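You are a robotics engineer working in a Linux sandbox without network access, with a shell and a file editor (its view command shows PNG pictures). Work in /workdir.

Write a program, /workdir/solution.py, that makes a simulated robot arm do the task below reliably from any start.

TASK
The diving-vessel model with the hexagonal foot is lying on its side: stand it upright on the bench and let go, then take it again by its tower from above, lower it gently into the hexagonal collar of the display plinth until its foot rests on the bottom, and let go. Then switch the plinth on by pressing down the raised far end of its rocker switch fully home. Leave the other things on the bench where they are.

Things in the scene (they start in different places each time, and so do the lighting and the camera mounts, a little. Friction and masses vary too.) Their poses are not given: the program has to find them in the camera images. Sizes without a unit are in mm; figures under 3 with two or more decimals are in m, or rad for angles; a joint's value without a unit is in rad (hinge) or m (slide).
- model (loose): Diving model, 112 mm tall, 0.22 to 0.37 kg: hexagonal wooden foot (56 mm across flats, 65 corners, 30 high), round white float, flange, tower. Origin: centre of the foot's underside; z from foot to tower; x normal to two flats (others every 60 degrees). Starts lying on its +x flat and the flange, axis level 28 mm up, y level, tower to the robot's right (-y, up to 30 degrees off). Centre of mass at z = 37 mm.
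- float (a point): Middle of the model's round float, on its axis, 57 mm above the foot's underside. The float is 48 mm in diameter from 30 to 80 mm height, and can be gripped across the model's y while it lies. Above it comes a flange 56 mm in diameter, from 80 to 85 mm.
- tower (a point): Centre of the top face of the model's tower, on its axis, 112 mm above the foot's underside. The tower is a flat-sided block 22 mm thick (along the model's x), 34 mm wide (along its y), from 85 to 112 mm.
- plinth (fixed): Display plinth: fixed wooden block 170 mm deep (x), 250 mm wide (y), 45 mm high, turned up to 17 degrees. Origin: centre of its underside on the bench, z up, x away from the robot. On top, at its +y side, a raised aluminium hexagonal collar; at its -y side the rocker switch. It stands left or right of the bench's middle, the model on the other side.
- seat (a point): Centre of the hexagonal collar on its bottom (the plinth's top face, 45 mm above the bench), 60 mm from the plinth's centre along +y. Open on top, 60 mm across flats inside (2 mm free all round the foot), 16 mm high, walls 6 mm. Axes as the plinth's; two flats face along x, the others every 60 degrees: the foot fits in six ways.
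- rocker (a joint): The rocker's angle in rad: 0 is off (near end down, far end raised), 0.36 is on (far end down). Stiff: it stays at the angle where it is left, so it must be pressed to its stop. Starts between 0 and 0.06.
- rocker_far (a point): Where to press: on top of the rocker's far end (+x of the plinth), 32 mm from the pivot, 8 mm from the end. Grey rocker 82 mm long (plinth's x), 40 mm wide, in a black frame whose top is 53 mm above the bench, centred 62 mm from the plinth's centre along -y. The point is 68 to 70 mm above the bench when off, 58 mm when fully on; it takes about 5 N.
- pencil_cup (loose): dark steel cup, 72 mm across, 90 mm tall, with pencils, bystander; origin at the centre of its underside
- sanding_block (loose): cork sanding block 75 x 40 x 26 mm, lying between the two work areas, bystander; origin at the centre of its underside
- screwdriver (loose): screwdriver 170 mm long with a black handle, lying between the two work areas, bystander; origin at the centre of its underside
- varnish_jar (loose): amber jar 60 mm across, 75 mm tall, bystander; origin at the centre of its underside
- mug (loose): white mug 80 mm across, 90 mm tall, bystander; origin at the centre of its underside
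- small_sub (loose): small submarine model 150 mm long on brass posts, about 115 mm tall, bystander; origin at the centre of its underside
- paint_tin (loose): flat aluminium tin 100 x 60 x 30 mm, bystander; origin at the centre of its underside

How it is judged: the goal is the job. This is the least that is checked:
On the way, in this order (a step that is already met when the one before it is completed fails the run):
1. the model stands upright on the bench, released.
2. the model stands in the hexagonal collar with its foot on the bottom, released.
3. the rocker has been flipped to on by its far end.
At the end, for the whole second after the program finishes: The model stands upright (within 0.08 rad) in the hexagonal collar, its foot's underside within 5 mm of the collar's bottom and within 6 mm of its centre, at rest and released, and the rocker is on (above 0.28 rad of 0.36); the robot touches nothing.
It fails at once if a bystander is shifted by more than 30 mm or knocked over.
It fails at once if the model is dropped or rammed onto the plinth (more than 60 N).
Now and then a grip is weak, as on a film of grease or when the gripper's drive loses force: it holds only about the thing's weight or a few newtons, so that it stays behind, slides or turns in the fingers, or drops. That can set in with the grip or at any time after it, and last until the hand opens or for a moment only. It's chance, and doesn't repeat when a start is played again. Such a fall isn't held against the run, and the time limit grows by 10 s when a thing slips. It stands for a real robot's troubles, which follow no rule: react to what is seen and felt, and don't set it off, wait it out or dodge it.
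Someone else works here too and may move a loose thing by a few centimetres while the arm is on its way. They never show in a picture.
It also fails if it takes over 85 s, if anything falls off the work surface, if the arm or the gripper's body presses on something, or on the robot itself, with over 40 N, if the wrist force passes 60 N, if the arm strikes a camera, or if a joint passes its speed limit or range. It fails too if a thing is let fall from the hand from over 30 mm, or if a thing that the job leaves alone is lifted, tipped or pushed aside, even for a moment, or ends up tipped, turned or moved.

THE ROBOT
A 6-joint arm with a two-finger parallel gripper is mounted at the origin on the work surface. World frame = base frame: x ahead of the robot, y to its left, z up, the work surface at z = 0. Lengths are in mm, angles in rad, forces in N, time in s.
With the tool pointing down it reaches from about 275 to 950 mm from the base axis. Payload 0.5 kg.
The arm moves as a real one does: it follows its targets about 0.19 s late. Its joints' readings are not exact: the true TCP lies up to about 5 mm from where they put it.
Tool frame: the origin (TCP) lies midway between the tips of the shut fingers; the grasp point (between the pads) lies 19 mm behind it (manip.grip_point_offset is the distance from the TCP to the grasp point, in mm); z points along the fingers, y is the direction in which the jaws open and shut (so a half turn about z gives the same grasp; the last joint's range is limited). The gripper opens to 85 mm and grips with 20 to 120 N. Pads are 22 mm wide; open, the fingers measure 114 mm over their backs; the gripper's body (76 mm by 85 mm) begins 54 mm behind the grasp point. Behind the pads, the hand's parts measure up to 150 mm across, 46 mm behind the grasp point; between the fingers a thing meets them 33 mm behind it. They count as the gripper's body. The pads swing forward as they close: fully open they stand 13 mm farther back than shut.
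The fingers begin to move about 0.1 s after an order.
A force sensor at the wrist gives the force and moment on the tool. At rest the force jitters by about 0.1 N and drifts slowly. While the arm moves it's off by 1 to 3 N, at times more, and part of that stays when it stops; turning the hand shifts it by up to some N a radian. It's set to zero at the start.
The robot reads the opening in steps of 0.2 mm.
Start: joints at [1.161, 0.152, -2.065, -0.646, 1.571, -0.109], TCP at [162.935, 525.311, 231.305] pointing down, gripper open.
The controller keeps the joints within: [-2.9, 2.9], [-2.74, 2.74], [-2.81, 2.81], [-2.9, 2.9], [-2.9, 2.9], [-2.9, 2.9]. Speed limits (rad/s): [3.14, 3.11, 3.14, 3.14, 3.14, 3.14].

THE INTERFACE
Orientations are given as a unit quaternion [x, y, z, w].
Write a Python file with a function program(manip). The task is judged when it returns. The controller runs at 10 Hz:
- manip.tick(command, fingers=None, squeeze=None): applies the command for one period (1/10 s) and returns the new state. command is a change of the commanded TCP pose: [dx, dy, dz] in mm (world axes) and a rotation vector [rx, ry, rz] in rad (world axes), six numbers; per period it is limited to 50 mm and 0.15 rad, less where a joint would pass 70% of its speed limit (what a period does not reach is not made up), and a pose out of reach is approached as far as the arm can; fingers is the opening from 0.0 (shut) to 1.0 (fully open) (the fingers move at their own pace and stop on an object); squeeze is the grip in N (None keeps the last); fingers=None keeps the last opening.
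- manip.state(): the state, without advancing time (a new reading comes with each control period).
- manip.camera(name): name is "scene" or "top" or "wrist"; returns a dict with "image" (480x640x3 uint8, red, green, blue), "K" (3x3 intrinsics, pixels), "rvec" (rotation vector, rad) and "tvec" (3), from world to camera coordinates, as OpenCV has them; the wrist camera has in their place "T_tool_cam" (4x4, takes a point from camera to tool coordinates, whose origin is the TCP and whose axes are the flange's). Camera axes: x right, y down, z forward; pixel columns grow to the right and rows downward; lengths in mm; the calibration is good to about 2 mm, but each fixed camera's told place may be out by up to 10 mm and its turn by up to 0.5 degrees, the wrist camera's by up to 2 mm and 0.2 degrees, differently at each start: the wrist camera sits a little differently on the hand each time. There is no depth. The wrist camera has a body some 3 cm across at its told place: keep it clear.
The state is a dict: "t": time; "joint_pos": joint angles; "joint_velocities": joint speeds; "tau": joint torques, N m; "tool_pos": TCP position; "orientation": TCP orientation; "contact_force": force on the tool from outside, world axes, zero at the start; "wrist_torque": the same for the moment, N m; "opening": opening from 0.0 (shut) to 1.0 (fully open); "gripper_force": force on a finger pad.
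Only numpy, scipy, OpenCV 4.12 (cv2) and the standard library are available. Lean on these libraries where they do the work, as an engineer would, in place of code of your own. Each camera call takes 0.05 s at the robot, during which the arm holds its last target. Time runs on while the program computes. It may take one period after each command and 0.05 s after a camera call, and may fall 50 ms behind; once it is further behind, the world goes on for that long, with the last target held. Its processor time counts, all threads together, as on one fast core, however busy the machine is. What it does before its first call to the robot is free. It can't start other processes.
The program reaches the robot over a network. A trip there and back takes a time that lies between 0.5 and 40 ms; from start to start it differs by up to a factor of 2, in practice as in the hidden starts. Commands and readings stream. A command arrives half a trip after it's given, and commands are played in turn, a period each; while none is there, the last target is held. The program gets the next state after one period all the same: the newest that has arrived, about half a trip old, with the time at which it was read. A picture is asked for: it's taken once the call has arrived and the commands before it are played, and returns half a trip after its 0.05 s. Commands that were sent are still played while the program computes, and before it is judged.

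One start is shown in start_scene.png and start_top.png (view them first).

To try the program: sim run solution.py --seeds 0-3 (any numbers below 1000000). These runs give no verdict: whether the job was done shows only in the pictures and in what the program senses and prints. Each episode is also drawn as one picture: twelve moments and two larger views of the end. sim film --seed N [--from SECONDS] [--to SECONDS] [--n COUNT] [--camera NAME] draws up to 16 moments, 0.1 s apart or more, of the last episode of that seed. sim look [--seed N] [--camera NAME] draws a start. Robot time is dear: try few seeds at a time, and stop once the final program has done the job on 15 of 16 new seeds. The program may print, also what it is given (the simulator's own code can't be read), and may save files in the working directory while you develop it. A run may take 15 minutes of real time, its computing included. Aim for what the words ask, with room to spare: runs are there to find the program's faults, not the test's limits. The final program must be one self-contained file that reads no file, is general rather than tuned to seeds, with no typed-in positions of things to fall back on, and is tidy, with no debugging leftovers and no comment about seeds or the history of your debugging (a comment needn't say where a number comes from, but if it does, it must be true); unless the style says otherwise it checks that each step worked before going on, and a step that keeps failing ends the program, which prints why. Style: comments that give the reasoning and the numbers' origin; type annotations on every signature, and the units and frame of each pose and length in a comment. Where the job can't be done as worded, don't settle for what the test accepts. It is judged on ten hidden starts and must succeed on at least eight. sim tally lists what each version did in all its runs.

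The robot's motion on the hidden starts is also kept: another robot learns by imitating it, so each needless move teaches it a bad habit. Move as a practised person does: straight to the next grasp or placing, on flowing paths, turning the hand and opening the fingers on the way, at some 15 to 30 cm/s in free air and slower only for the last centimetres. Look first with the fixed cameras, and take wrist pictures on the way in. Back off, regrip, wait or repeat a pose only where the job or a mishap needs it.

View /workdir/start_scene.png

View /workdir/start_top.png

```bash
cd /workdir; ls -la; sim --help; sim run --help; sim look --help; sim film --help; nproc; python3 -V
```

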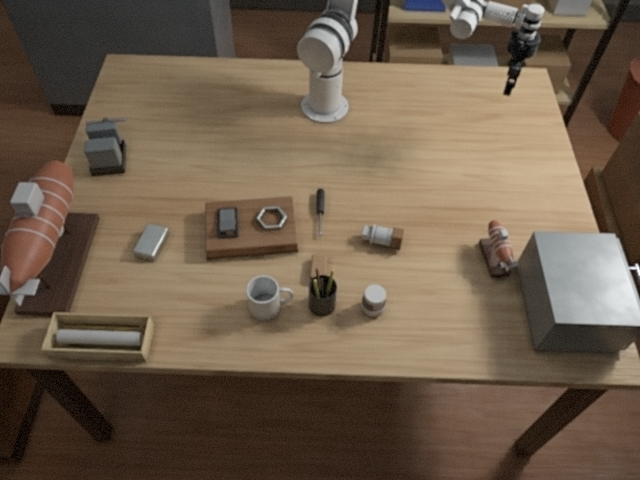

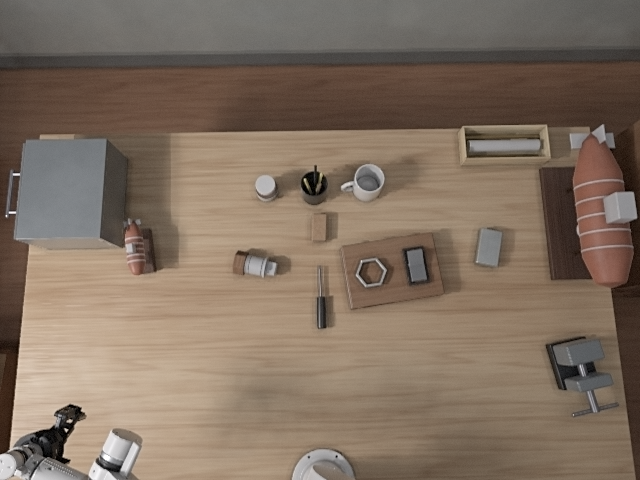

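```text
total 788
drwxr-xr-x  3 agent agent   4096 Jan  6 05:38 .
drwxr-xr-x 23 root  root    4096 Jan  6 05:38 ..
drwxr-xr-x  2 agent agent   4096 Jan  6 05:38 pics
-rw-r--r--  1 agent agent 421225 Jan  1  1970 start_scene.png
-rw-r--r--  1 agent agent 370342 Jan  1  1970 start_top.png
usage: sim [-h] {run,look,film,tally} ...

positional arguments:
  {run,look,film,tally}

options:
  -h, --help            show this help message and exit
usage: sim run [-h] [--seeds SEEDS] [--film] program

positional arguments:
  program

options:
  -h, --help     show this help message and exit
  --seeds SEEDS
  --film
usage: sim look [-h] [--seed SEED] [--camera CAMERA]

options:
  -h, --help       show this help message and exit
  --seed SEED
  --camera CAMERA
usage: sim film [-h] [--seed SEED] [--from START] [--to STOP] [--n N]
                [--camera CAMERA]

options:
  -h, --help       show this help message and exit
  --seed SEED
  --from START
  --to STOP
  --n N
  --camera CAMERA
4
Python 3.13.15
```

```bash
cd /workdir; for s in 1 2 3; do sim look --seed $s --camera top; done; sim look --seed 1 --camera wrist; ls -la pics; sim tally; python3 -c "import matplotlib" 
```

```text
picture: /workdir/pics/look_1.png
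picture: /workdir/pics/look_2.png
picture: /workdir/pics/look_3.png
picture: /workdir/pics/look_4.png
total 1480
drwxr-xr-x 2 agent agent   4096 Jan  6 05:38 .
drwxr-xr-x 3 agent agent   4096 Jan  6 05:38 ..
-rw-r--r-- 1 agent agent 369466 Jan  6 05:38 look_1.png
-rw-r--r-- 1 agent agent 369900 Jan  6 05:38 look_2.png
-rw-r--r-- 1 agent agent 369774 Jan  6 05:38 look_3.png
-rw-r--r-- 1 agent agent 385198 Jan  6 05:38 look_4.png
no runs yet
Traceback (most recent call last):
  File "<string>", line 1, in <module>
    import matplotlib
ModuleNotFoundError: No module named 'matplotlib'
```

View /workdir/pics/look_1.png

View /workdir/pics/look_2.png

View /workdir/pics/look_3.png

View /workdir/pics/look_4.png

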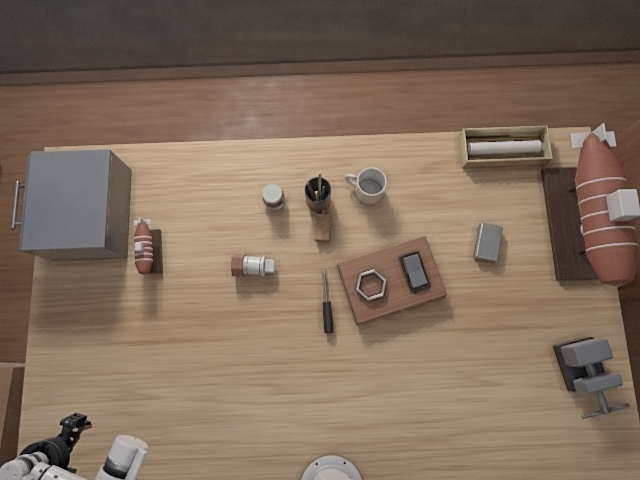

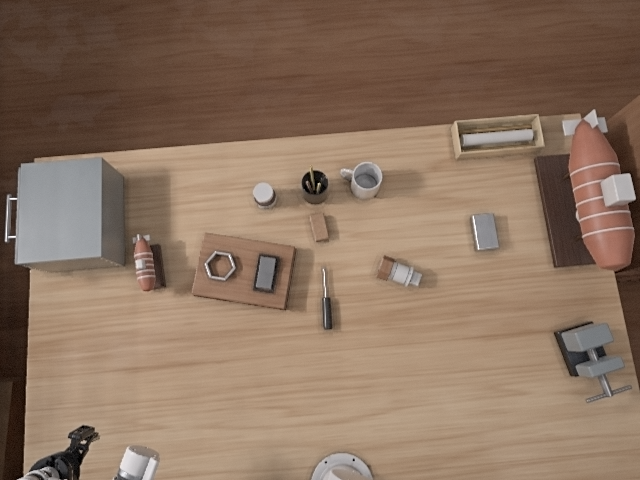

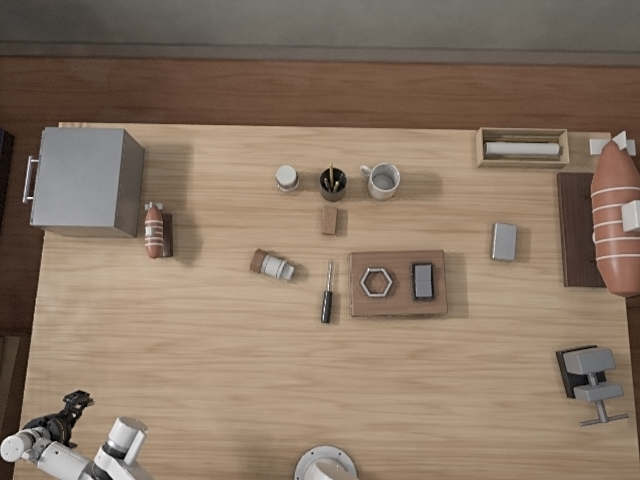

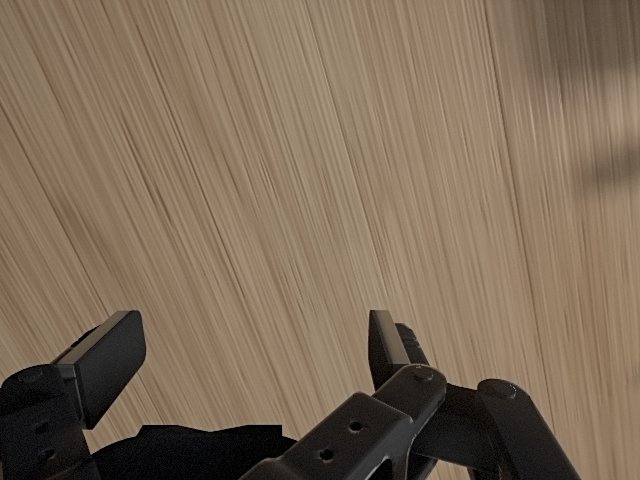

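```bash
cd /workdir; mkdir -p dev data; cat > dev/probe0.py <<'E'
import numpy as np, pickle, time, os
def program(manip):
    out={'s':manip.state()}
    for n in ('scene','top','wrist'): out[n]=manip.camera(n)
    k=len([f for f in os.listdir('data') if f.startswith('p0_')])
    pickle.dump(out,open(f'data/p0_{k}_{os.getpid()}.pkl','wb'))
    np.set_printoptions(precision=3,suppress=True)
    print(out['s'], manip.grip_point_offset, [a for a in dir(manip) if a[0]!='_'])
    for n in ('scene','top','wrist'): print(n,{k:v for k,v in out[n].items() if k!='image'})
E
sim run dev/probe0.py --seeds 0-1; ls data pics
```

```text
seed 0: ran (1.52 s)
  peaks (forces smoothed over 0.04 s; joint_speed as a share of its limit): {'wrist_N': 0.02, 'joint_speed': 0.0}
  printed:
    {'t': 0.0, 'joint_pos': array([ 1.161,  0.152, -2.066, -0.645,  1.571, -0.109]), 'joint_velocities': array([ 0.001, -0.001, -0.002, -0.001, -0.001, -0.   ]), 'tau': array([  0.009, -16.265,   9.759,  -2.051,  -0.008,   0.005]), 'tool_pos': array([162.742, 524.839, 230.653]), 'orientation': array([ 0.805,  0.593, -0.001,  0.   ]), 'contact_force': array([0., 0., 0.]), 'wrist_torque': array([-0., -0.,  0.]), 'gripper_force': 0.0, 'opening': 0.9992974238875878} 18.700000000000003 ['PlanningError', 'camera', 'grip_point_offset', 'state', 'tick']
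    scene {'K': array([[570.768,   0.   , 315.784],
           [  0.   , 570.768, 238.108],
           [  0.   ,   0.   ,   1.   ]]), 'rvec': array([ 1.878,  1.873, -0.572]), 'tvec': array([ -12.551, -464.095, 1913.616])}
    top {'K': array([[501.456,   0.   , 323.374],
           [  0.   , 501.456, 237.837],
           [  0.   ,   0.   ,   1.   ]]), 'rvec': array([ 2.082, -2.138,  0.223]), 'tvec': array([   5.331,  630.97 , 1237.997])}
    wrist {'K': array([[377.908,   0.   , 317.615],
           [  0.   , 377.908, 245.352],
           [  0.   ,   0.   ,   1.   ]]), 'T_tool_cam': array([[   0.001,   -0.96 ,   -0.279,   70.341],
           [   1.   ,    0.   ,    0.   ,   22.45 ],
           [  -0.   ,   -0.279,    0.96 , -141.922],
           [   0.   ,    0.   ,    0.   ,    1.   ]])}
seed 1: ran (1.5 s)
  peaks (forces smoothed over 0.04 s; joint_speed as a share of its limit): {'wrist_N': 0.02, 'joint_speed': 0.0}
  printed:
    {'t': 0.0, 'joint_pos': array([ 1.161,  0.152, -2.066, -0.645,  1.571, -0.109]), 'joint_velocities': array([-0.   ,  0.   , -0.002, -0.   ,  0.002,  0.001]), 'tau': array([  0.011, -16.28 ,   9.765,  -2.049,   0.005,   0.011]), 'tool_pos': array([162.722, 524.833, 230.625]), 'orientation': array([ 0.805,  0.593, -0.001,  0.   ]), 'contact_force': array([0., 0., 0.]), 'wrist_torque': array([0.006, 0.004, 0.002]), 'gripper_force': 0.0, 'opening': 0.9992974238875878} 18.700000000000003 ['PlanningError', 'camera', 'grip_point_offset', 'state', 'tick']
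    scene {'K': array([[570.768,   0.   , 315.784],
           [  0.   , 570.768, 238.108],
           [  0.   ,   0.   ,   1.   ]]), 'rvec': array([ 1.898,  1.835, -0.571]), 'tvec': array([ -33.639, -472.756, 1887.506])}
    top {'K': array([[501.456,   0.   , 323.374],
           [  0.   , 501.456, 237.837],
           [  0.   ,   0.   ,   1.   ]]), 'rvec': array([ 2.062, -2.144,  0.222]), 'tvec': array([  32.037,  619.035, 1257.165])}
    wrist {'K': array([[377.908,   0.   , 317.615],
           [  0.   , 377.908, 245.352],
           [  0.   ,   0.   ,   1.   ]]), 'T_tool_cam': array([[   0.001,   -0.96 ,   -0.279,   70.341],
           [   1.   ,    0.   ,    0.   ,   22.449],
           [  -0.   ,   -0.279,    0.96 , -141.922],
           [   0.   ,    0.   ,    0.   ,    1.   ]])}
2 run
data:
p0_0_1069.pkl
p0_1_1068.pkl

pics:
look_1.png
look_2.png
look_3.png
look_4.png
```

```bash
cd /workdir; cat > dev/u.py <<'E'
import numpy as np, cv2, pickle, glob
from scipy.spatial.transform import Rotation as Rot
np.set_printoptions(precision=3,suppress=True,linewidth=160)
def back(c,uv,z):
    R=cv2.Rodrigues(np.array(c['rvec']))[0]; C=-R.T@c['tvec']; d=R.T@np.linalg.inv(c['K'])@[*uv,1]
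    return C+d*(z-C[2])/d[2]
E
python3 -c "
import sys; sys.path.insert(0,'dev')
from u import *
ims=[]
for f in sorted(glob.glob('data/p0_*')):
    d=pickle.load(open(f,'rb')); print(f,d['top']['tvec'])
    for n in ('top','scene'):
        c=d[n]; R=cv2.Rodrigues(np.array(c['rvec']))[0]; print(n,-R.T@c['tvec'])
    print(back(d['top'],(256,265),28),back(d['top'],(371,272),61),back(d['top'],(415,265),61),back(d['top'],(314,187),90),back(d['top'],(321,310),10),back(d['top'],(319,227),26),back(d['top'],(266,187),75),back(d['top'],(135,250),100))
    ims.append(np.hstack([cv2.resize(d['top']['image'][190:340,210:460],None,fx=3,fy=3,interpolation=cv2.INTER_CUBIC),cv2.resize(d['scene']['image'][160:310,180:430],None,fx=3,fy=3,interpolation=cv2.INTER_CUBIC)]))
cv2.imwrite('pics/a.png',np.vstack(ims)[...,::-1])
"
```

View /workdir/pics/a.png

```text
data/p0_0_1069.pkl [  32.037  619.035 1257.165]
top [ 334.778    4.35  1361.102]
scene [1469.35   -27.583 1275.759]
[560.929 192.216  28.   ] [ 524.906 -112.986   61.   ] [ 538.831 -229.058   61.   ] [753.979  27.485  90.   ] [435.262  21.857  10.   ] [659.814  18.833  26.   ] [764.272 156.793  75.   ] [600.113 493.231 100.   ]
data/p0_1_1068.pkl [   5.331  630.97  1237.997]
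top [ 358.12    -7.414 1342.566]
scene [1464.417   -5.081 1316.405]
[570.3  169.09  28.  ] [ 538.917 -131.539   61.   ] [ 554.124 -245.929   61.   ] [762.254   9.754  90.   ] [448.699  -0.107  10.   ] [669.79   -0.359  26.   ] [770.498 136.783  75.   ] [605.024 464.824 100.   ]
```

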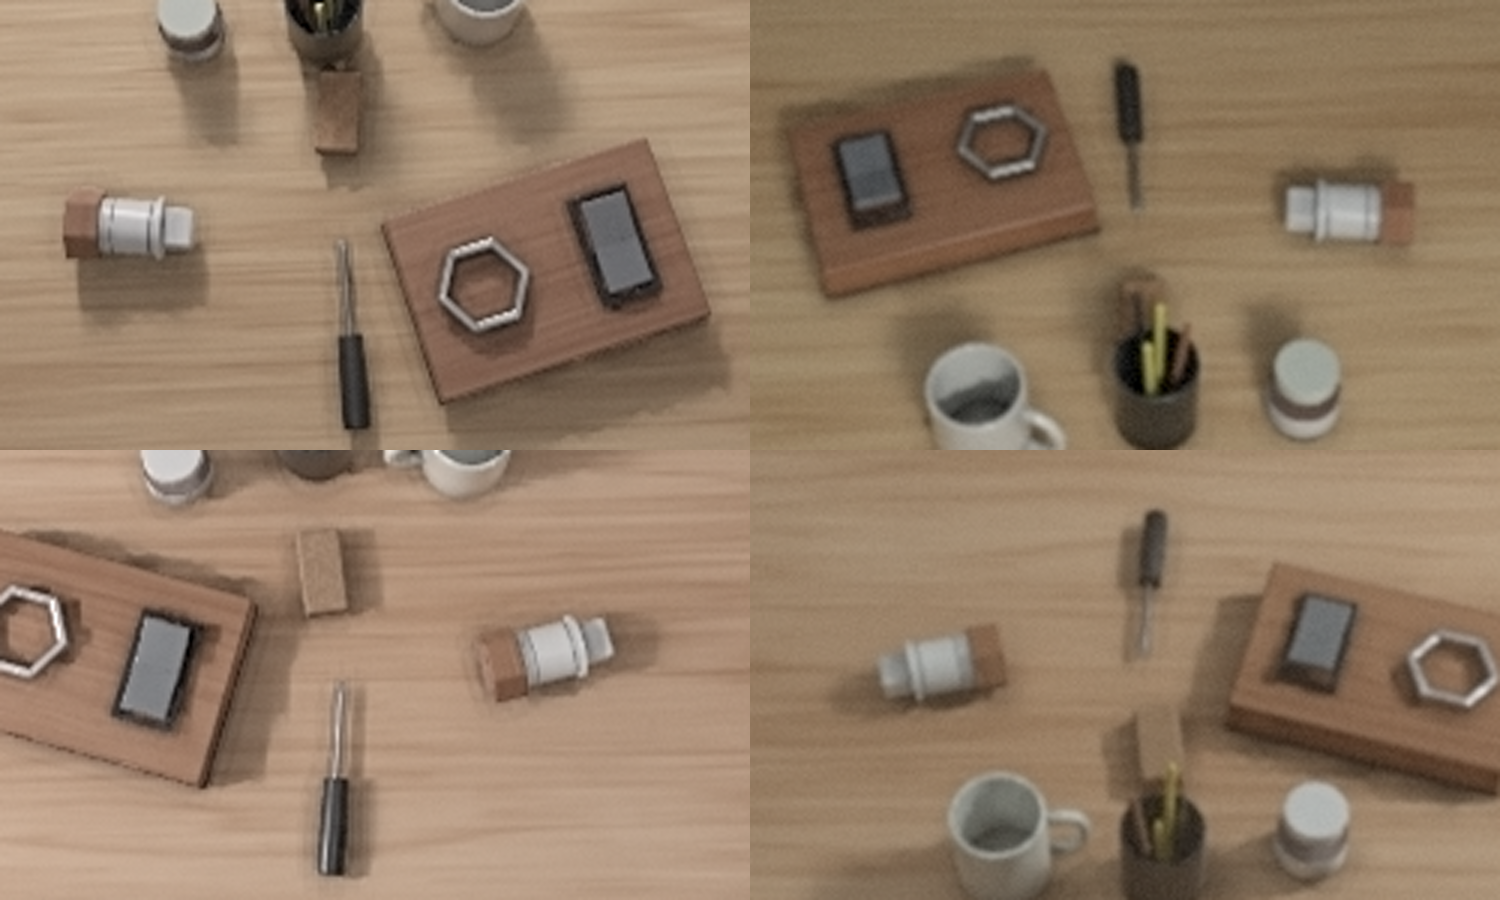

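```bash
cd /workdir; cat > dev/probe1.py <<'E'
import numpy as np, pickle, time, os
from scipy.spatial.transform import Rotation as Rot
def program(manip):
    log=[];pics=[]
    s=manip.state(); cur=[s['tool_pos'].copy(),Rot.from_quat(s['orientation'])]
    def pic(n='wrist'):
        a=manip.state(); c=manip.camera(n); pics.append((n,c,a,manip.state(),len(log)))
    def go(p,R,T,f=None,pics_every=0):
        n=int(T*10); p0,R0=cur; rv=(R*R0.inv()).as_rotvec(); pp=0
        for i in range(1,n+1):
            u=i/n; u=u*u*(3-2*u)
            c=np.r_[(np.array(p)-p0)*(u-pp),rv*(u-pp)]; pp=u
            log.append((c,manip.tick(c,fingers=f)))
            if pics_every and i%pics_every==0: pic()
        cur[:]=[np.array(p,float),R]
    def hold(T,f=None): go(cur[0],cur[1],T,f)
    def ori(yaw,tilt): # tool x heading; tilt>0 leans the hand toward tool x
        return Rot.from_euler('z',yaw,degrees=True)*Rot.from_euler('y',tilt,degrees=True)*Rot.from_euler('x',180,degrees=True)
    pic('top');pic('scene')
    g=np.array([561,195,28.])
    go([400,350,220],ori(0,0),1.8)
    R=ori(-94,30); z=R.apply([0,0,1])
    go(g-z*150,R,2.2,pics_every=7); hold(.6); pic()
    go(g-z*50,R,1.2,pics_every=4); hold(.6); pic(); pic('top'); pic('scene')
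    R=ori(-94,-60)
    go([561,195,150],R,2.5); hold(.6); pic()
    R=ori(-94,0)
    go([500,-115,190],R,2.5,pics_every=6); hold(.6); pic()
    hold(1.0,0.3); pic()
    go([540,-230,130],ori(-60,0),1.5,0.); hold(.6); pic(); pic('top'); pic('scene')
    go([500,-200,230],ori(10,30),1.8,0.); hold(.6); pic()
    pickle.dump((log,pics),open('data/p1.pkl','wb'))
E
sim run dev/probe1.py --seeds 1; ls pics
```

```text
seed 1: ran (21.03 s, 0.07 s of it while the program computed)
  peaks (forces smoothed over 0.04 s; joint_speed as a share of its limit): {'wrist_N': 0.91, 'joint_speed': 0.28}
seed 1 drawn, picture: /workdir/pics/film_3_1.png
1 run
a.png
film_3_1.png
look_1.png
look_2.png
look_3.png
look_4.png
```

```bash
cd /workdir; python3 -c "
import sys; sys.path.insert(0,'dev')
from u import *
log,pics=pickle.load(open('data/p1.pkl','rb'))
w=[p for p in pics if p[0]=='wrist']
for p in pics: print(p[0],p[4],p[2]['t'],p[3]['t'],p[2]['tool_pos'],p[3]['tool_pos'],log[p[4]][1]['t'] if p[4]<len(log) else 0, p[1].keys())
ims=[p[1]['image'] for p in w]
print(len(ims))
while len(ims)%9: ims.append(ims[0]*0)
for k in range(len(ims)//9): cv2.imwrite(f'pics/a{k}.png',np.vstack([np.hstack(ims[k*9+i*3:k*9+i*3+3]) for i in range(3)])[...,::-1])
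P=np.cumsum([c[:3] for c,s in log],0)+pics[0][2]['tool_pos']
for i in range(0,60): s=log[i][1]; print(round(s['t'],3),P[i],s['tool_pos'],s['contact_force'])
"
```

View /workdir/pics/film_3_1.png

View /workdir/pics/a0.png

View /workdir/pics/a1.png

```text
top 0 0.0 0.0583 [162.722 524.833 230.625] [162.706 524.809 230.605] 0.225 dict_keys(['image', 'K', 'rvec', 'tvec'])
scene 0 0.0583 0.125 [162.706 524.809 230.605] [162.719 524.836 230.639] 0.225 dict_keys(['image', 'K', 'rvec', 'tvec'])
wrist 25 2.625 2.6917 [423.302 320.428 214.441] [428.483 312.811 212.375] 2.7917 dict_keys(['image', 'K', 'T_tool_cam'])
wrist 32 3.3917 3.4667 [491.096 220.553 187.502] [498.88  208.95  184.353] 3.5667 dict_keys(['image', 'K', 'T_tool_cam'])
wrist 39 4.1667 4.2333 [546.056 132.768 160.681] [548.748 128.375 159.279] 4.3333 dict_keys(['image', 'K', 'T_tool_cam'])
wrist 46 4.9333 5.0 [555.942 120.768 158.668] [555.943 120.736 158.635] 5.1 dict_keys(['image', 'K', 'T_tool_cam'])
wrist 50 5.4 5.4667 [558.81  122.383 152.556] [559.743 125.193 148.624] 5.5667 dict_keys(['image', 'K', 'T_tool_cam'])
wrist 54 5.8667 5.9333 [558.833 145.555 115.613] [558.959 149.576 108.471] 6.0333 dict_keys(['image', 'K', 'T_tool_cam'])
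wrist 58 6.3333 6.4 [557.589 166.548  78.353] [557.037 168.323  74.591] 6.5 dict_keys(['image', 'K', 'T_tool_cam'])
wrist 64 7.0 7.075 [559.386 170.5    72.068] [559.44  170.503  72.048] 7.3083 dict_keys(['image', 'K', 'T_tool_cam'])
top 64 7.075 7.1417 [559.44  170.503  72.048] [559.458 170.52   72.026] 7.3083 dict_keys(['image', 'K', 'rvec', 'tvec'])
scene 64 7.1417 7.2083 [559.458 170.52   72.026] [559.483 170.526  72.043] 7.3083 dict_keys(['image', 'K', 'rvec', 'tvec'])
wrist 95 10.3083 10.375 [561.228 195.466 150.881] [561.228 195.452 150.815] 10.475 dict_keys(['image', 'K', 'T_tool_cam'])
wrist 101 10.975 11.0417 [557.301 176.033 152.016] [555.945 168.962 152.935] 11.1417 dict_keys(['image', 'K', 'T_tool_cam'])
wrist 107 11.6417 11.7083 [540.415  88.54  163.488] [538.072  76.51  165.02 ] 11.8083 dict_keys(['image', 'K', 'T_tool_cam'])
wrist 113 12.3083 12.375 [519.183 -20.46  177.592] [517.045 -31.663 179.114] 12.475 dict_keys(['image', 'K', 'T_tool_cam'])
wrist 119 12.975 13.05 [502.606 -99.201 186.806] [ 500.519 -104.368  186.808] 13.15 dict_keys(['image', 'K', 'T_tool_cam'])
wrist 126 13.75 13.8167 [ 500.178 -114.371  190.599] [ 500.196 -114.419  190.623] 13.9167 dict_keys(['image', 'K', 'T_tool_cam'])
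wrist 136 14.8167 14.8833 [ 500.203 -114.527  190.675] [ 500.211 -114.536  190.673] 14.9833 dict_keys(['image', 'K', 'T_tool_cam'])
wrist 157 16.9833 17.05 [ 540.212 -229.418  130.899] [ 540.23  -229.427  130.845] 17.2833 dict_keys(['image', 'K', 'T_tool_cam'])
top 157 17.05 17.1167 [ 540.23  -229.427  130.845] [ 540.254 -229.468  130.815] 17.2833 dict_keys(['image', 'K', 'rvec', 'tvec'])
scene 157 17.1167 17.1833 [ 540.254 -229.468  130.815] [ 540.234 -229.497  130.754] 17.2833 dict_keys(['image', 'K', 'rvec', 'tvec'])
wrist 181 19.5833 19.6583 [ 500.166 -199.603  230.492] [ 500.197 -199.569  230.601] 0 dict_keys(['image', 'K', 'T_tool_cam'])
17
0.225 [164.837 523.274 230.53 ] [162.725 524.825 230.629] [-0.005 -0.04  -0.077]
0.325 [170.859 518.837 230.261] [162.787 524.817 230.648] [-0.454  0.173  0.288]
0.425 [180.298 511.882 229.838] [165.685 523.606 230.922] [-0.324  0.526  0.839]
0.525 [192.666 502.769 229.284] [172.207 519.1   230.953] [-0.903  1.968  0.751]
0.625 [207.476 491.857 228.621] [181.808 511.715 230.473] [-1.099  1.319 -0.349]
0.725 [224.238 479.506 227.87 ] [194.165 502.663 229.989] [-0.907 -0.003 -2.708]
0.825 [242.465 466.076 227.054] [208.791 492.035 229.43 ] [-1.224 -0.117 -0.588]
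0.925 [261.669 451.926 226.194] [225.327 479.986 228.729] [-2.18  -0.062 -1.609]
1.025 [281.361 437.417 225.313] [243.28  466.804 227.942] [-1.875 -0.595  0.048]
1.125 [301.053 422.907 224.431] [262.232 452.914 227.109] [-2.453 -0.501 -0.606]
1.225 [320.256 408.757 223.571] [281.647 438.646 226.281] [-2.702  0.037  0.223]
1.325 [338.483 395.327 222.755] [301.047 424.344 225.435] [-0.735 -0.155  0.798]
1.425 [355.246 382.976 222.004] [320.001 410.357 225.367] [ 1.521  0.918 -1.219]
1.525 [370.055 372.064 221.341] [337.548 396.694 225.697] [-1.796 -0.2    0.839]
1.625 [382.424 362.951 220.787] [352.903 383.494 224.504] [-2.997  1.295 -1.271]
1.725 [391.863 355.996 220.364] [366.432 371.927 222.581] [-3.791 -0.535 -0.336]
1.825 [397.884 351.559 220.095] [378.546 362.96  221.957] [-1.632  0.853  1.881]
1.925 [400. 350. 220.] [387.981 356.262 221.64 ] [-1.407 -0.366  0.518]
2.025 [400.936 348.619 219.627] [394.683 352.506 221.358] [-2.705 -0.029 -0.427]
2.125 [403.628 344.647 218.554] [398.414 350.35  220.864] [-3.087  1.067  0.043]
2.225 [407.9   338.345 216.851] [400.929 348.041 220.148] [-1.46   1.063 -0.308]
2.325 [413.576 329.971 214.588] [404.683 344.478 219.763] [-2.724  0.59   0.483]
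2.425 [420.48  319.784 211.836] [410.4   338.944 219.405] [-3.374 -0.192  0.214]
2.525 [428.439 308.042 208.663] [416.661 330.77  217.588] [-3.797  1.886  1.585]
2.625 [437.274 295.006 205.141] [423.302 320.428 214.441] [-2.893  1.344  1.576]
2.792 [446.812 280.934 201.338] [435.493 302.136 209.39 ] [-3.465  0.426  1.577]
2.892 [456.877 266.085 197.326] [441.682 293.328 207.164] [-4.167  2.018  0.379]
2.992 [467.293 250.718 193.174] [450.085 281.205 204.008] [-4.917  0.744 -0.386]
3.092 [477.884 235.091 188.952] [459.735 266.949 200.072] [-3.898  0.96  -2.316]
3.192 [488.475 219.465 184.73 ] [470.025 251.765 195.946] [-2.312  0.816 -1.854]
3.292 [498.891 204.098 180.578] [480.575 236.169 191.732] [-2.687  2.656 -1.445]
3.392 [508.956 189.249 176.565] [491.096 220.553 187.502] [-2.848  0.167 -0.204]
3.567 [518.494 175.177 172.763] [506.836 196.251 180.466] [-4.819  1.057 -1.999]
3.667 [527.33  162.14  169.241] [513.399 186.902 178.361] [-4.624  2.438 -0.986]
3.767 [535.288 150.399 166.068] [521.068 175.214 175.155] [-2.789  2.821 -0.206]
3.867 [542.193 140.212 163.316] [528.671 162.829 171.12 ] [-4.186  2.012 -1.243]
3.967 [547.869 131.838 161.053] [535.57  151.209 167.19 ] [-4.462  2.615 -2.993]
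4.067 [552.14  125.535 159.35 ] [541.374 141.091 163.639] [-3.161  3.347  0.535]
4.167 [554.832 121.564 158.277] [546.056 132.768 160.681] [-3.45  2.36  0.34]
4.333 [555.768 120.183 157.904] [551.989 123.943 158.219] [-3.542  1.842  0.975]
4.433 [555.768 120.183 157.904] [554.088 122.065 158.399] [-3.255  2.068  0.635]
4.533 [555.768 120.183 157.904] [555.182 121.184 158.585] [-2.958  2.417  0.407]
4.633 [555.768 120.183 157.904] [555.616 120.937 158.646] [-2.89   2.508  0.406]
4.733 [555.768 120.183 157.904] [555.758 120.894 158.658] [-3.284  2.535  0.493]
4.833 [555.768 120.183 157.904] [555.877 120.826 158.667] [-3.335  2.606  0.544]
4.933 [555.768 120.183 157.904] [555.942 120.768 158.668] [-3.39   2.538  0.53 ]
5.1 [555.837 121.164 156.2  ] [555.964 120.716 158.601] [-3.305  2.659  0.44 ]
5.2 [556.027 123.877 151.489] [556.308 120.686 158.274] [-3.491  2.651  0.84 ]
5.3 [556.313 127.976 144.372] [557.399 120.587 156.617] [-3.598  2.043  0.995]
5.4 [556.673 133.114 135.451] [558.81  122.383 152.556] [-3.627  1.669  0.121]
5.567 [557.08  138.945 125.328] [559.115 129.802 140.919] [-1.236  3.055  0.873]
5.667 [557.512 145.122 114.603] [558.49  134.137 134.424] [-2.935  1.829  0.379]
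5.767 [557.944 151.299 103.877] [558.63  139.584 126.   ] [-3.193  2.934  0.34 ]
5.867 [558.352 157.13   93.754] [558.833 145.555 115.613] [-3.034  2.406  0.51 ]
6.033 [558.711 162.267  84.833] [558.611 154.594  98.892] [-3.233  1.725  1.017]
6.133 [558.998 166.366  77.716] [558.839 158.48   92.873] [-2.718  2.962  0.369]
6.233 [559.187 169.079  73.005] [558.521 162.764  85.79 ] [-3.768  3.668  0.758]
6.333 [559.256 170.061  71.301] [557.589 166.548  78.353] [-3.6    2.489 -0.639]
6.5 [559.256 170.061  71.301] [556.878 169.843  71.703] [-2.948  2.189 -0.207]
6.6 [559.256 170.061  71.301] [558.07  170.337  71.722] [-3.093  2.655  0.084]
```

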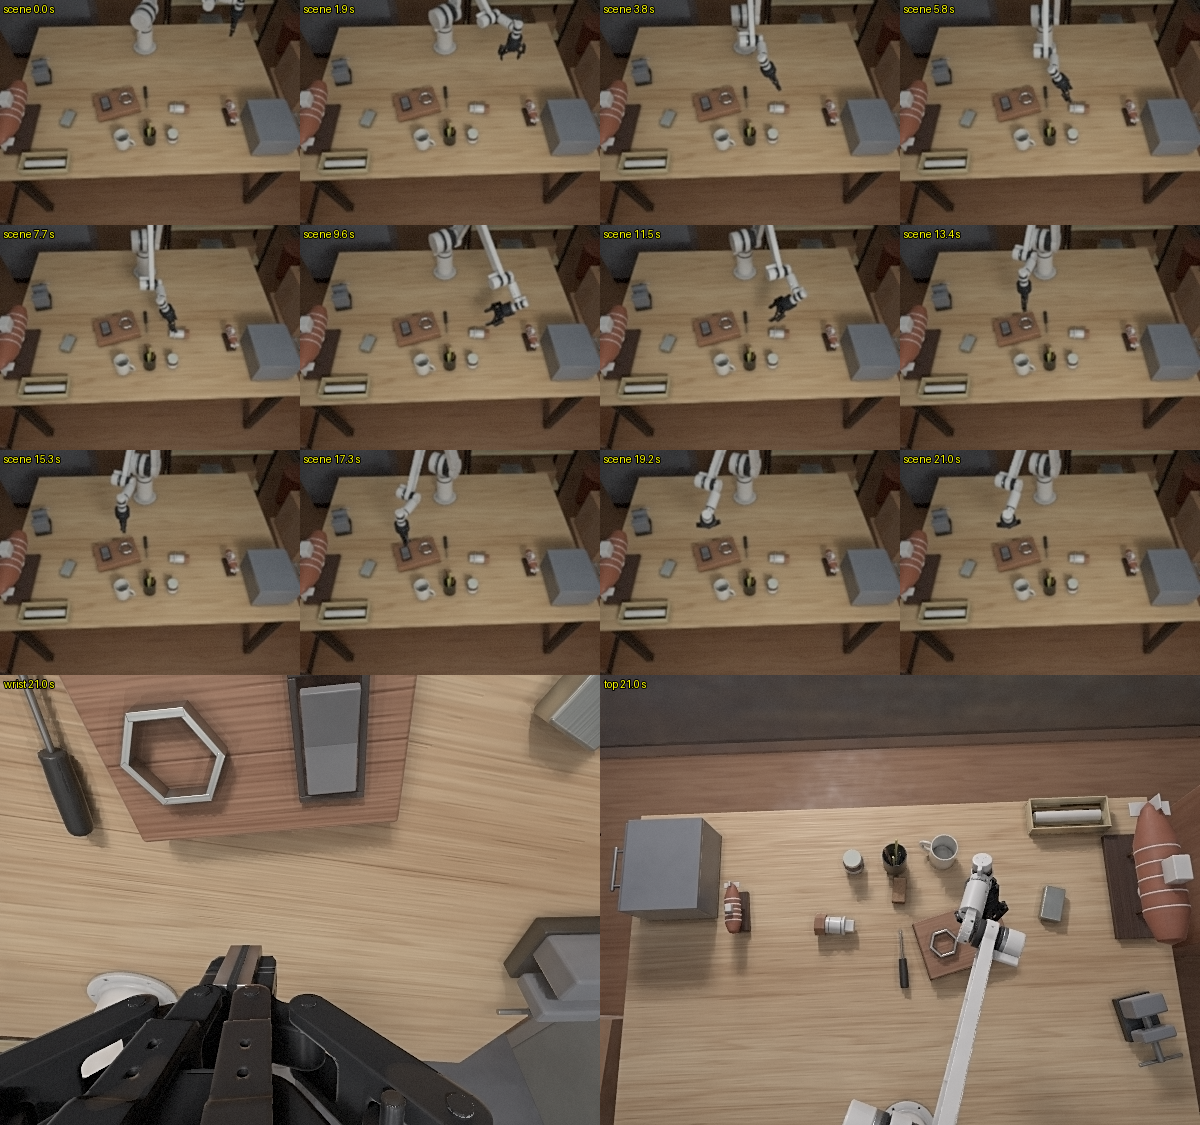

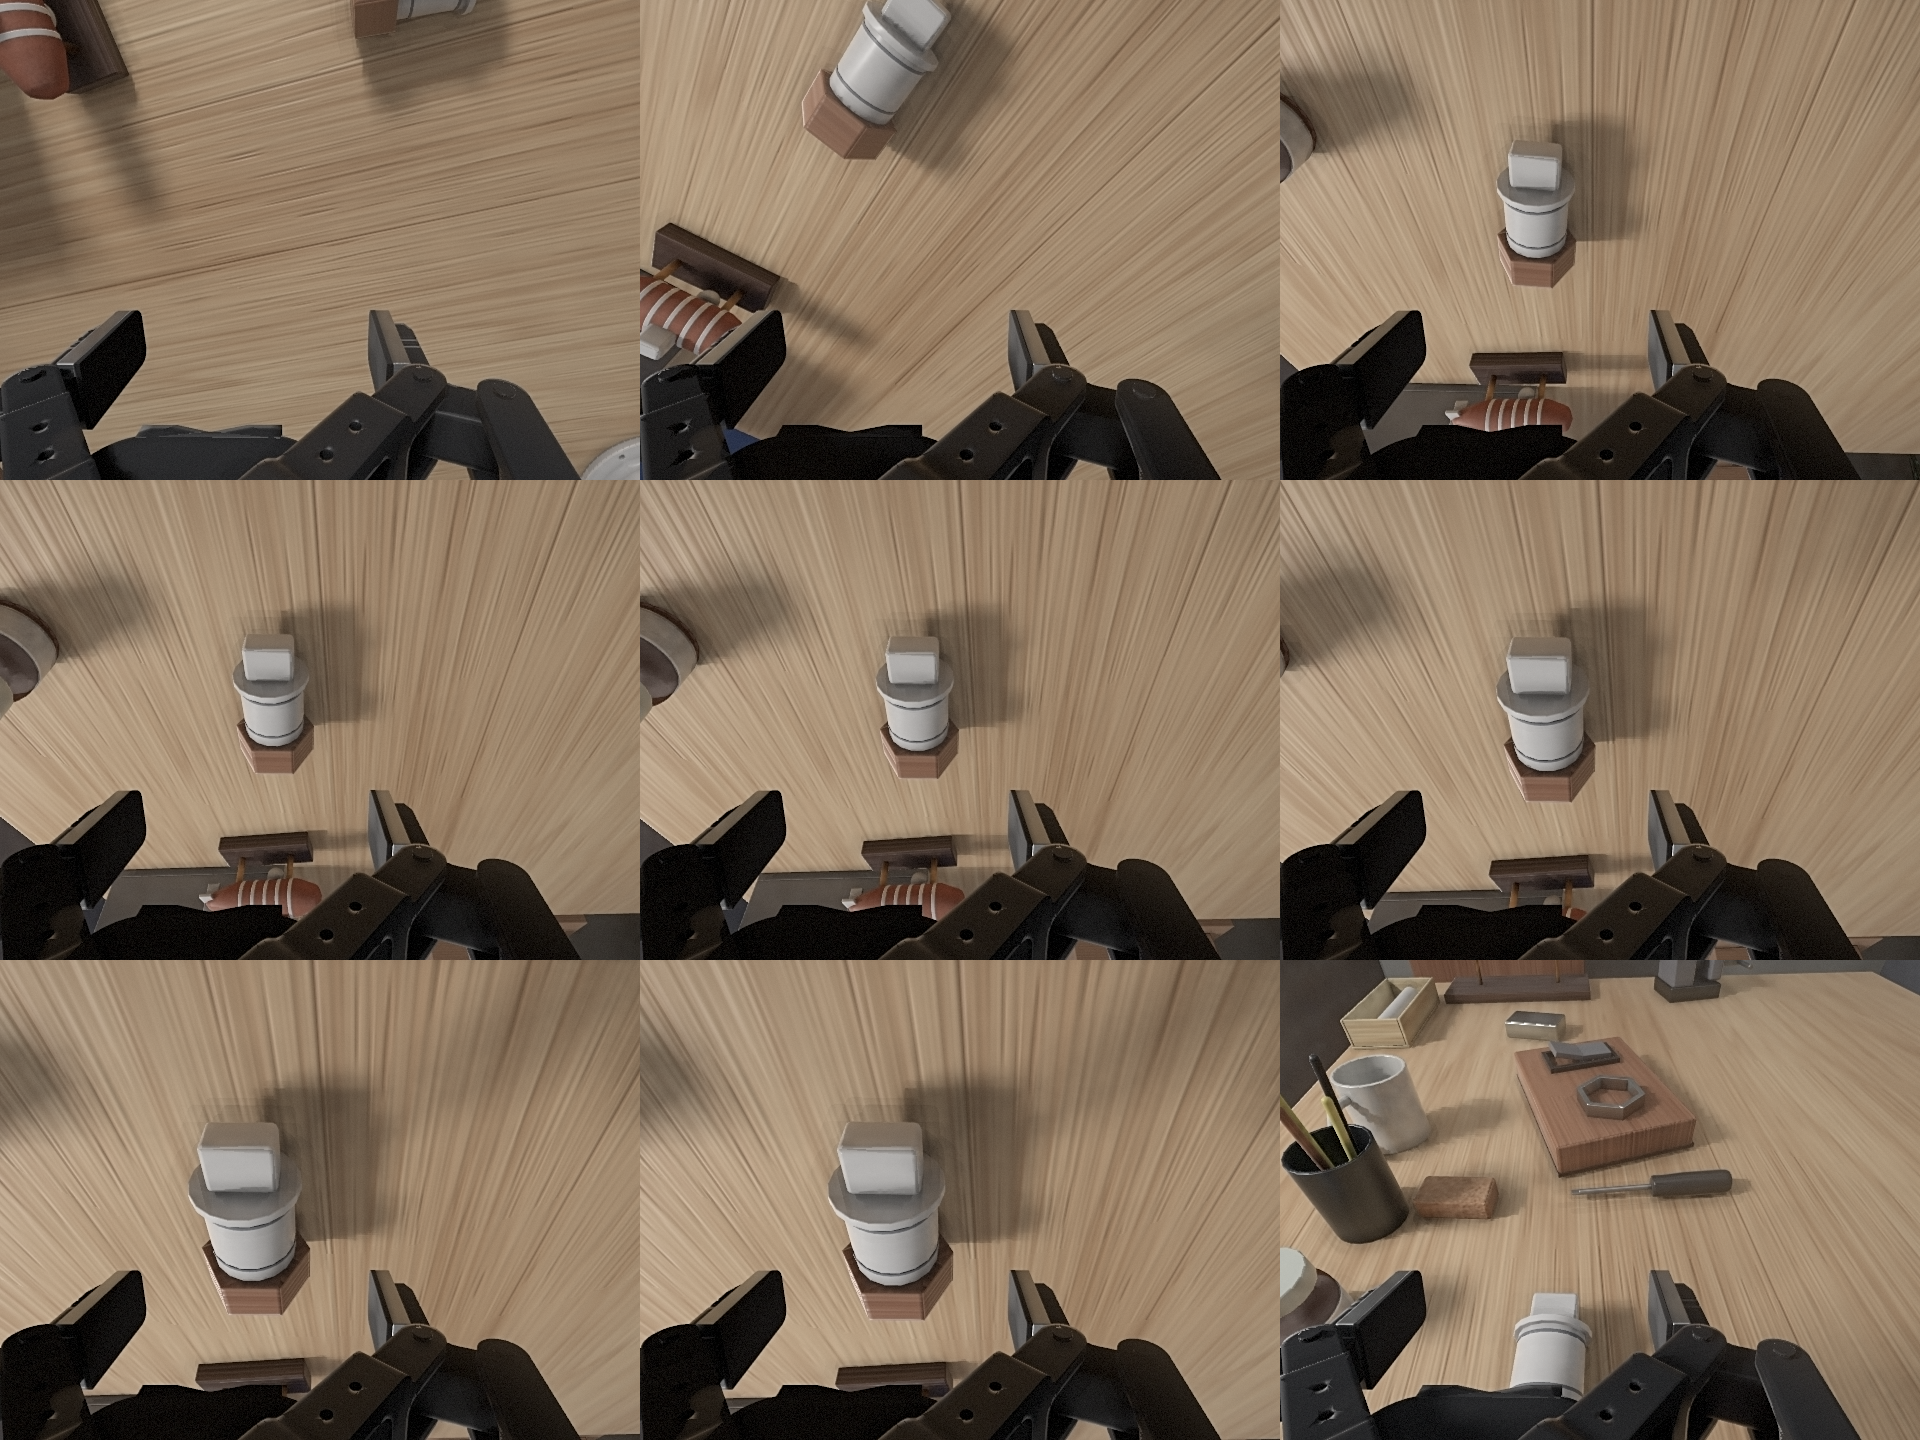

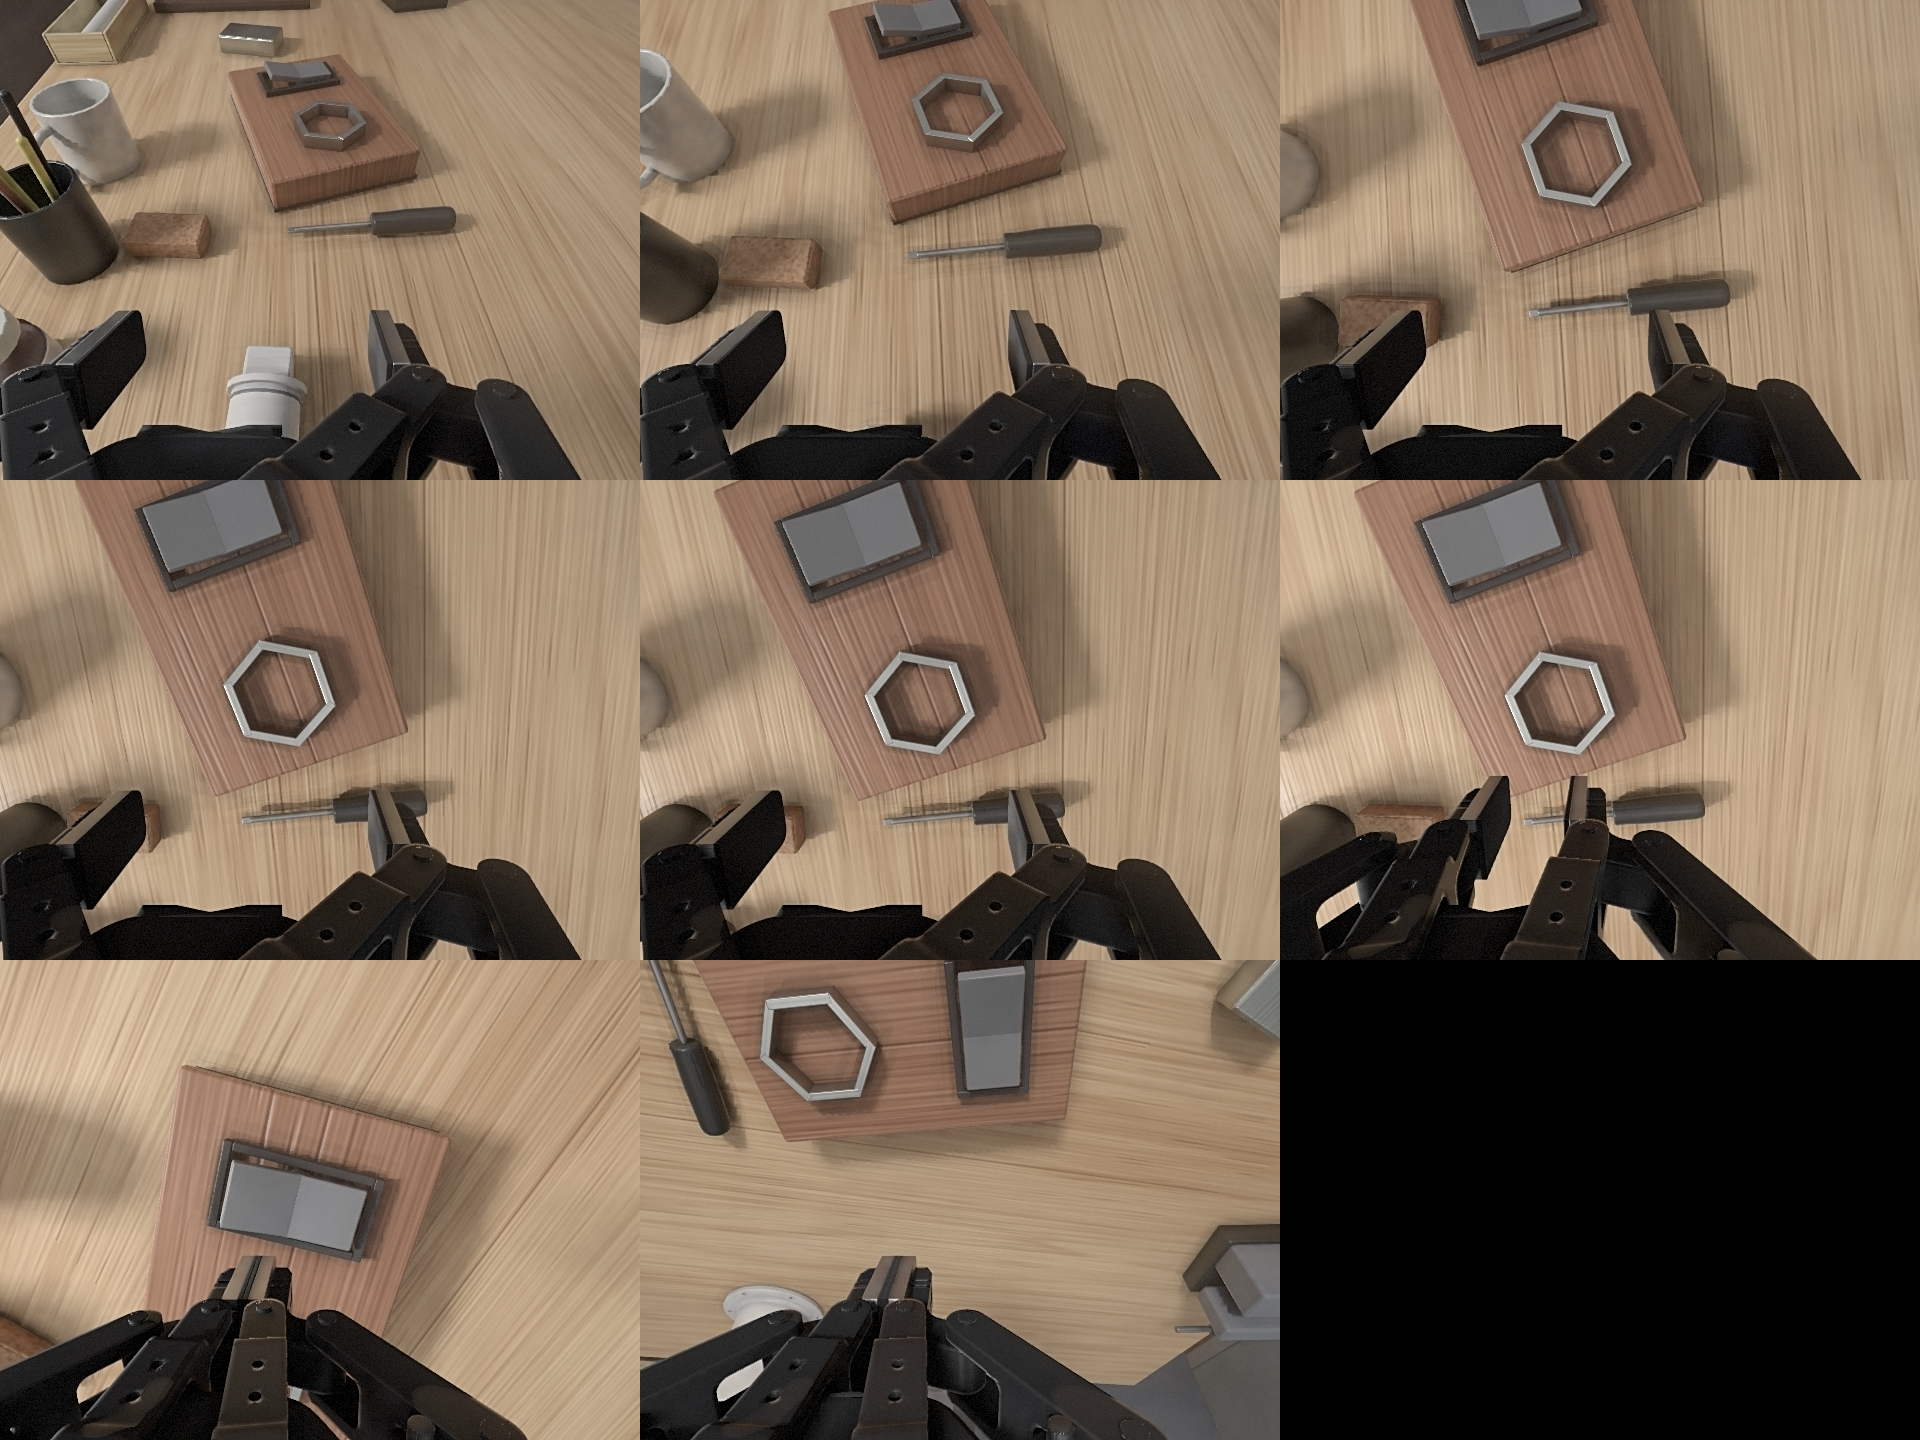

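```bash
cd /workdir; cat > dev/kin.py <<'E'
from u import *
from scipy.optimize import least_squares
log,pics=pickle.load(open('data/p1.pkl','rb'))
Q=np.array([s['joint_pos'] for c,s in log]);P=np.array([s['tool_pos'] for c,s in log]);O=Rot.from_quat([s['orientation'] for c,s in log])
print(Q[::12]); 
import itertools
best=[]
for s1,s2,s5,s6 in itertools.product([1,-1],repeat=4):
  for a5 in 'xz':
    for a6 in 'xyz':
        def R(q):
            return Rot.from_euler('z',s1*q[:,0])*Rot.from_euler('y',s2*(q[:,1]-q[:,2]+q[:,3]))*Rot.from_euler(a5,s5*q[:,4])*Rot.from_euler(a6,s6*q[:,5])
        for off in range(4):
            r=(Rot.from_euler('z',off*np.pi/2)*R(Q)).inv()*O
            best.append(((r*r[0].inv()).magnitude().max(),s1,s2,s5,s6,a5,a6,off,r[0].as_matrix().round(2).tolist()))
best.sort(); print(*best[:3],sep='\n')
_,s1,s2,s5,s6,a5,a6,off,_=best[0]
R1=Rot.from_euler('z',s1*Q[:,0]+off*np.pi/2);R2=R1*Rot.from_euler('y',s2*Q[:,1]);R3=R1*Rot.from_euler('y',s2*(Q[:,1]-Q[:,2]));R4=R1*Rot.from_euler('y',s2*(Q[:,1]-Q[:,2]+Q[:,3]))
cols=[np.tile([0,0,1.],(len(Q),1)),R1.apply([1,0,0]),R1.apply([0,1,0]),R2.apply([1,0,0]),R2.apply([0,0,1]),R3.apply([1,0,0]),R3.apply([0,0,1]),R4.apply([1,0,0]),R4.apply([0,0,1]),O.apply([0,0,1])]
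A=np.stack([c.ravel() for c in cols],1); x=np.linalg.lstsq(A,P.ravel(),rcond=None)[0]; print(x,np.abs(A@x-P.ravel()).max())
E
python3 dev/kin.py; sed -i '/print(/d; /for n in (.scene.,.top.,.wrist.): print/d' dev/probe0.py; sim run dev/probe0.py --seeds 2-13 | tail -2
```

```text
[[ 1.161  0.152 -2.066 -0.645  1.571 -0.109]
 [ 0.793  0.098 -2.147 -0.677  1.571  0.363]
 [ 0.504  0.137 -2.135 -0.696  1.648  0.721]
 [-0.007  0.291 -2.162 -0.857  2.033  1.399]
 [-0.083  0.345 -2.156 -0.927  2.092  1.56 ]
 [ 0.008  0.573 -2.162 -1.208  2.091  1.66 ]
 [ 0.123  0.504 -2.115 -1.086  1.784  1.769]
 [ 0.455  0.544 -1.759 -0.245  0.892  2.276]
 [ 0.497  0.616 -1.624  0.082  0.751  2.477]
 [ 0.179  0.306 -2.092 -0.676  1.044  1.857]
 [-0.334  0.149 -2.204 -0.782  1.562  1.306]
 [-0.341  0.148 -2.201 -0.779  1.569  1.299]
 [-0.42   0.258 -2.146 -0.836  1.569  0.952]
 [-0.504  0.402 -2.055 -0.888  1.57   0.544]
 [-0.46   0.329 -1.867 -0.327  1.459 -0.089]
 [-0.386  0.301 -1.762 -0.04   1.303 -0.498]]
(np.float64(6.866350197783356e-16), 1, 1, 1, -1, 'z', 'y', 0, [[0.0, -1.0, 0.0], [0.0, -0.0, -1.0], [1.0, 0.0, 0.0]])
(np.float64(9.646809571707696e-16), 1, -1, 1, 1, 'z', 'y', 2, [[-0.0, 1.0, -0.0], [0.0, 0.0, 1.0], [1.0, 0.0, -0.0]])
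(np.float64(0.7367800441529061), 1, -1, -1, -1, 'x', 'x', 3, [[-0.0, -0.0, -1.0], [0.0, 1.0, -0.0], [1.0, -0.0, -0.0]])
[259.58   0.    59.96   0.   436.74   0.   409.65   0.   153.6  213.35] 5.684341886080801e-13
  peaks (forces smoothed over 0.04 s; joint_speed as a share of its limit): {'wrist_N': 0.02, 'joint_speed': 0.0}
12 run
```

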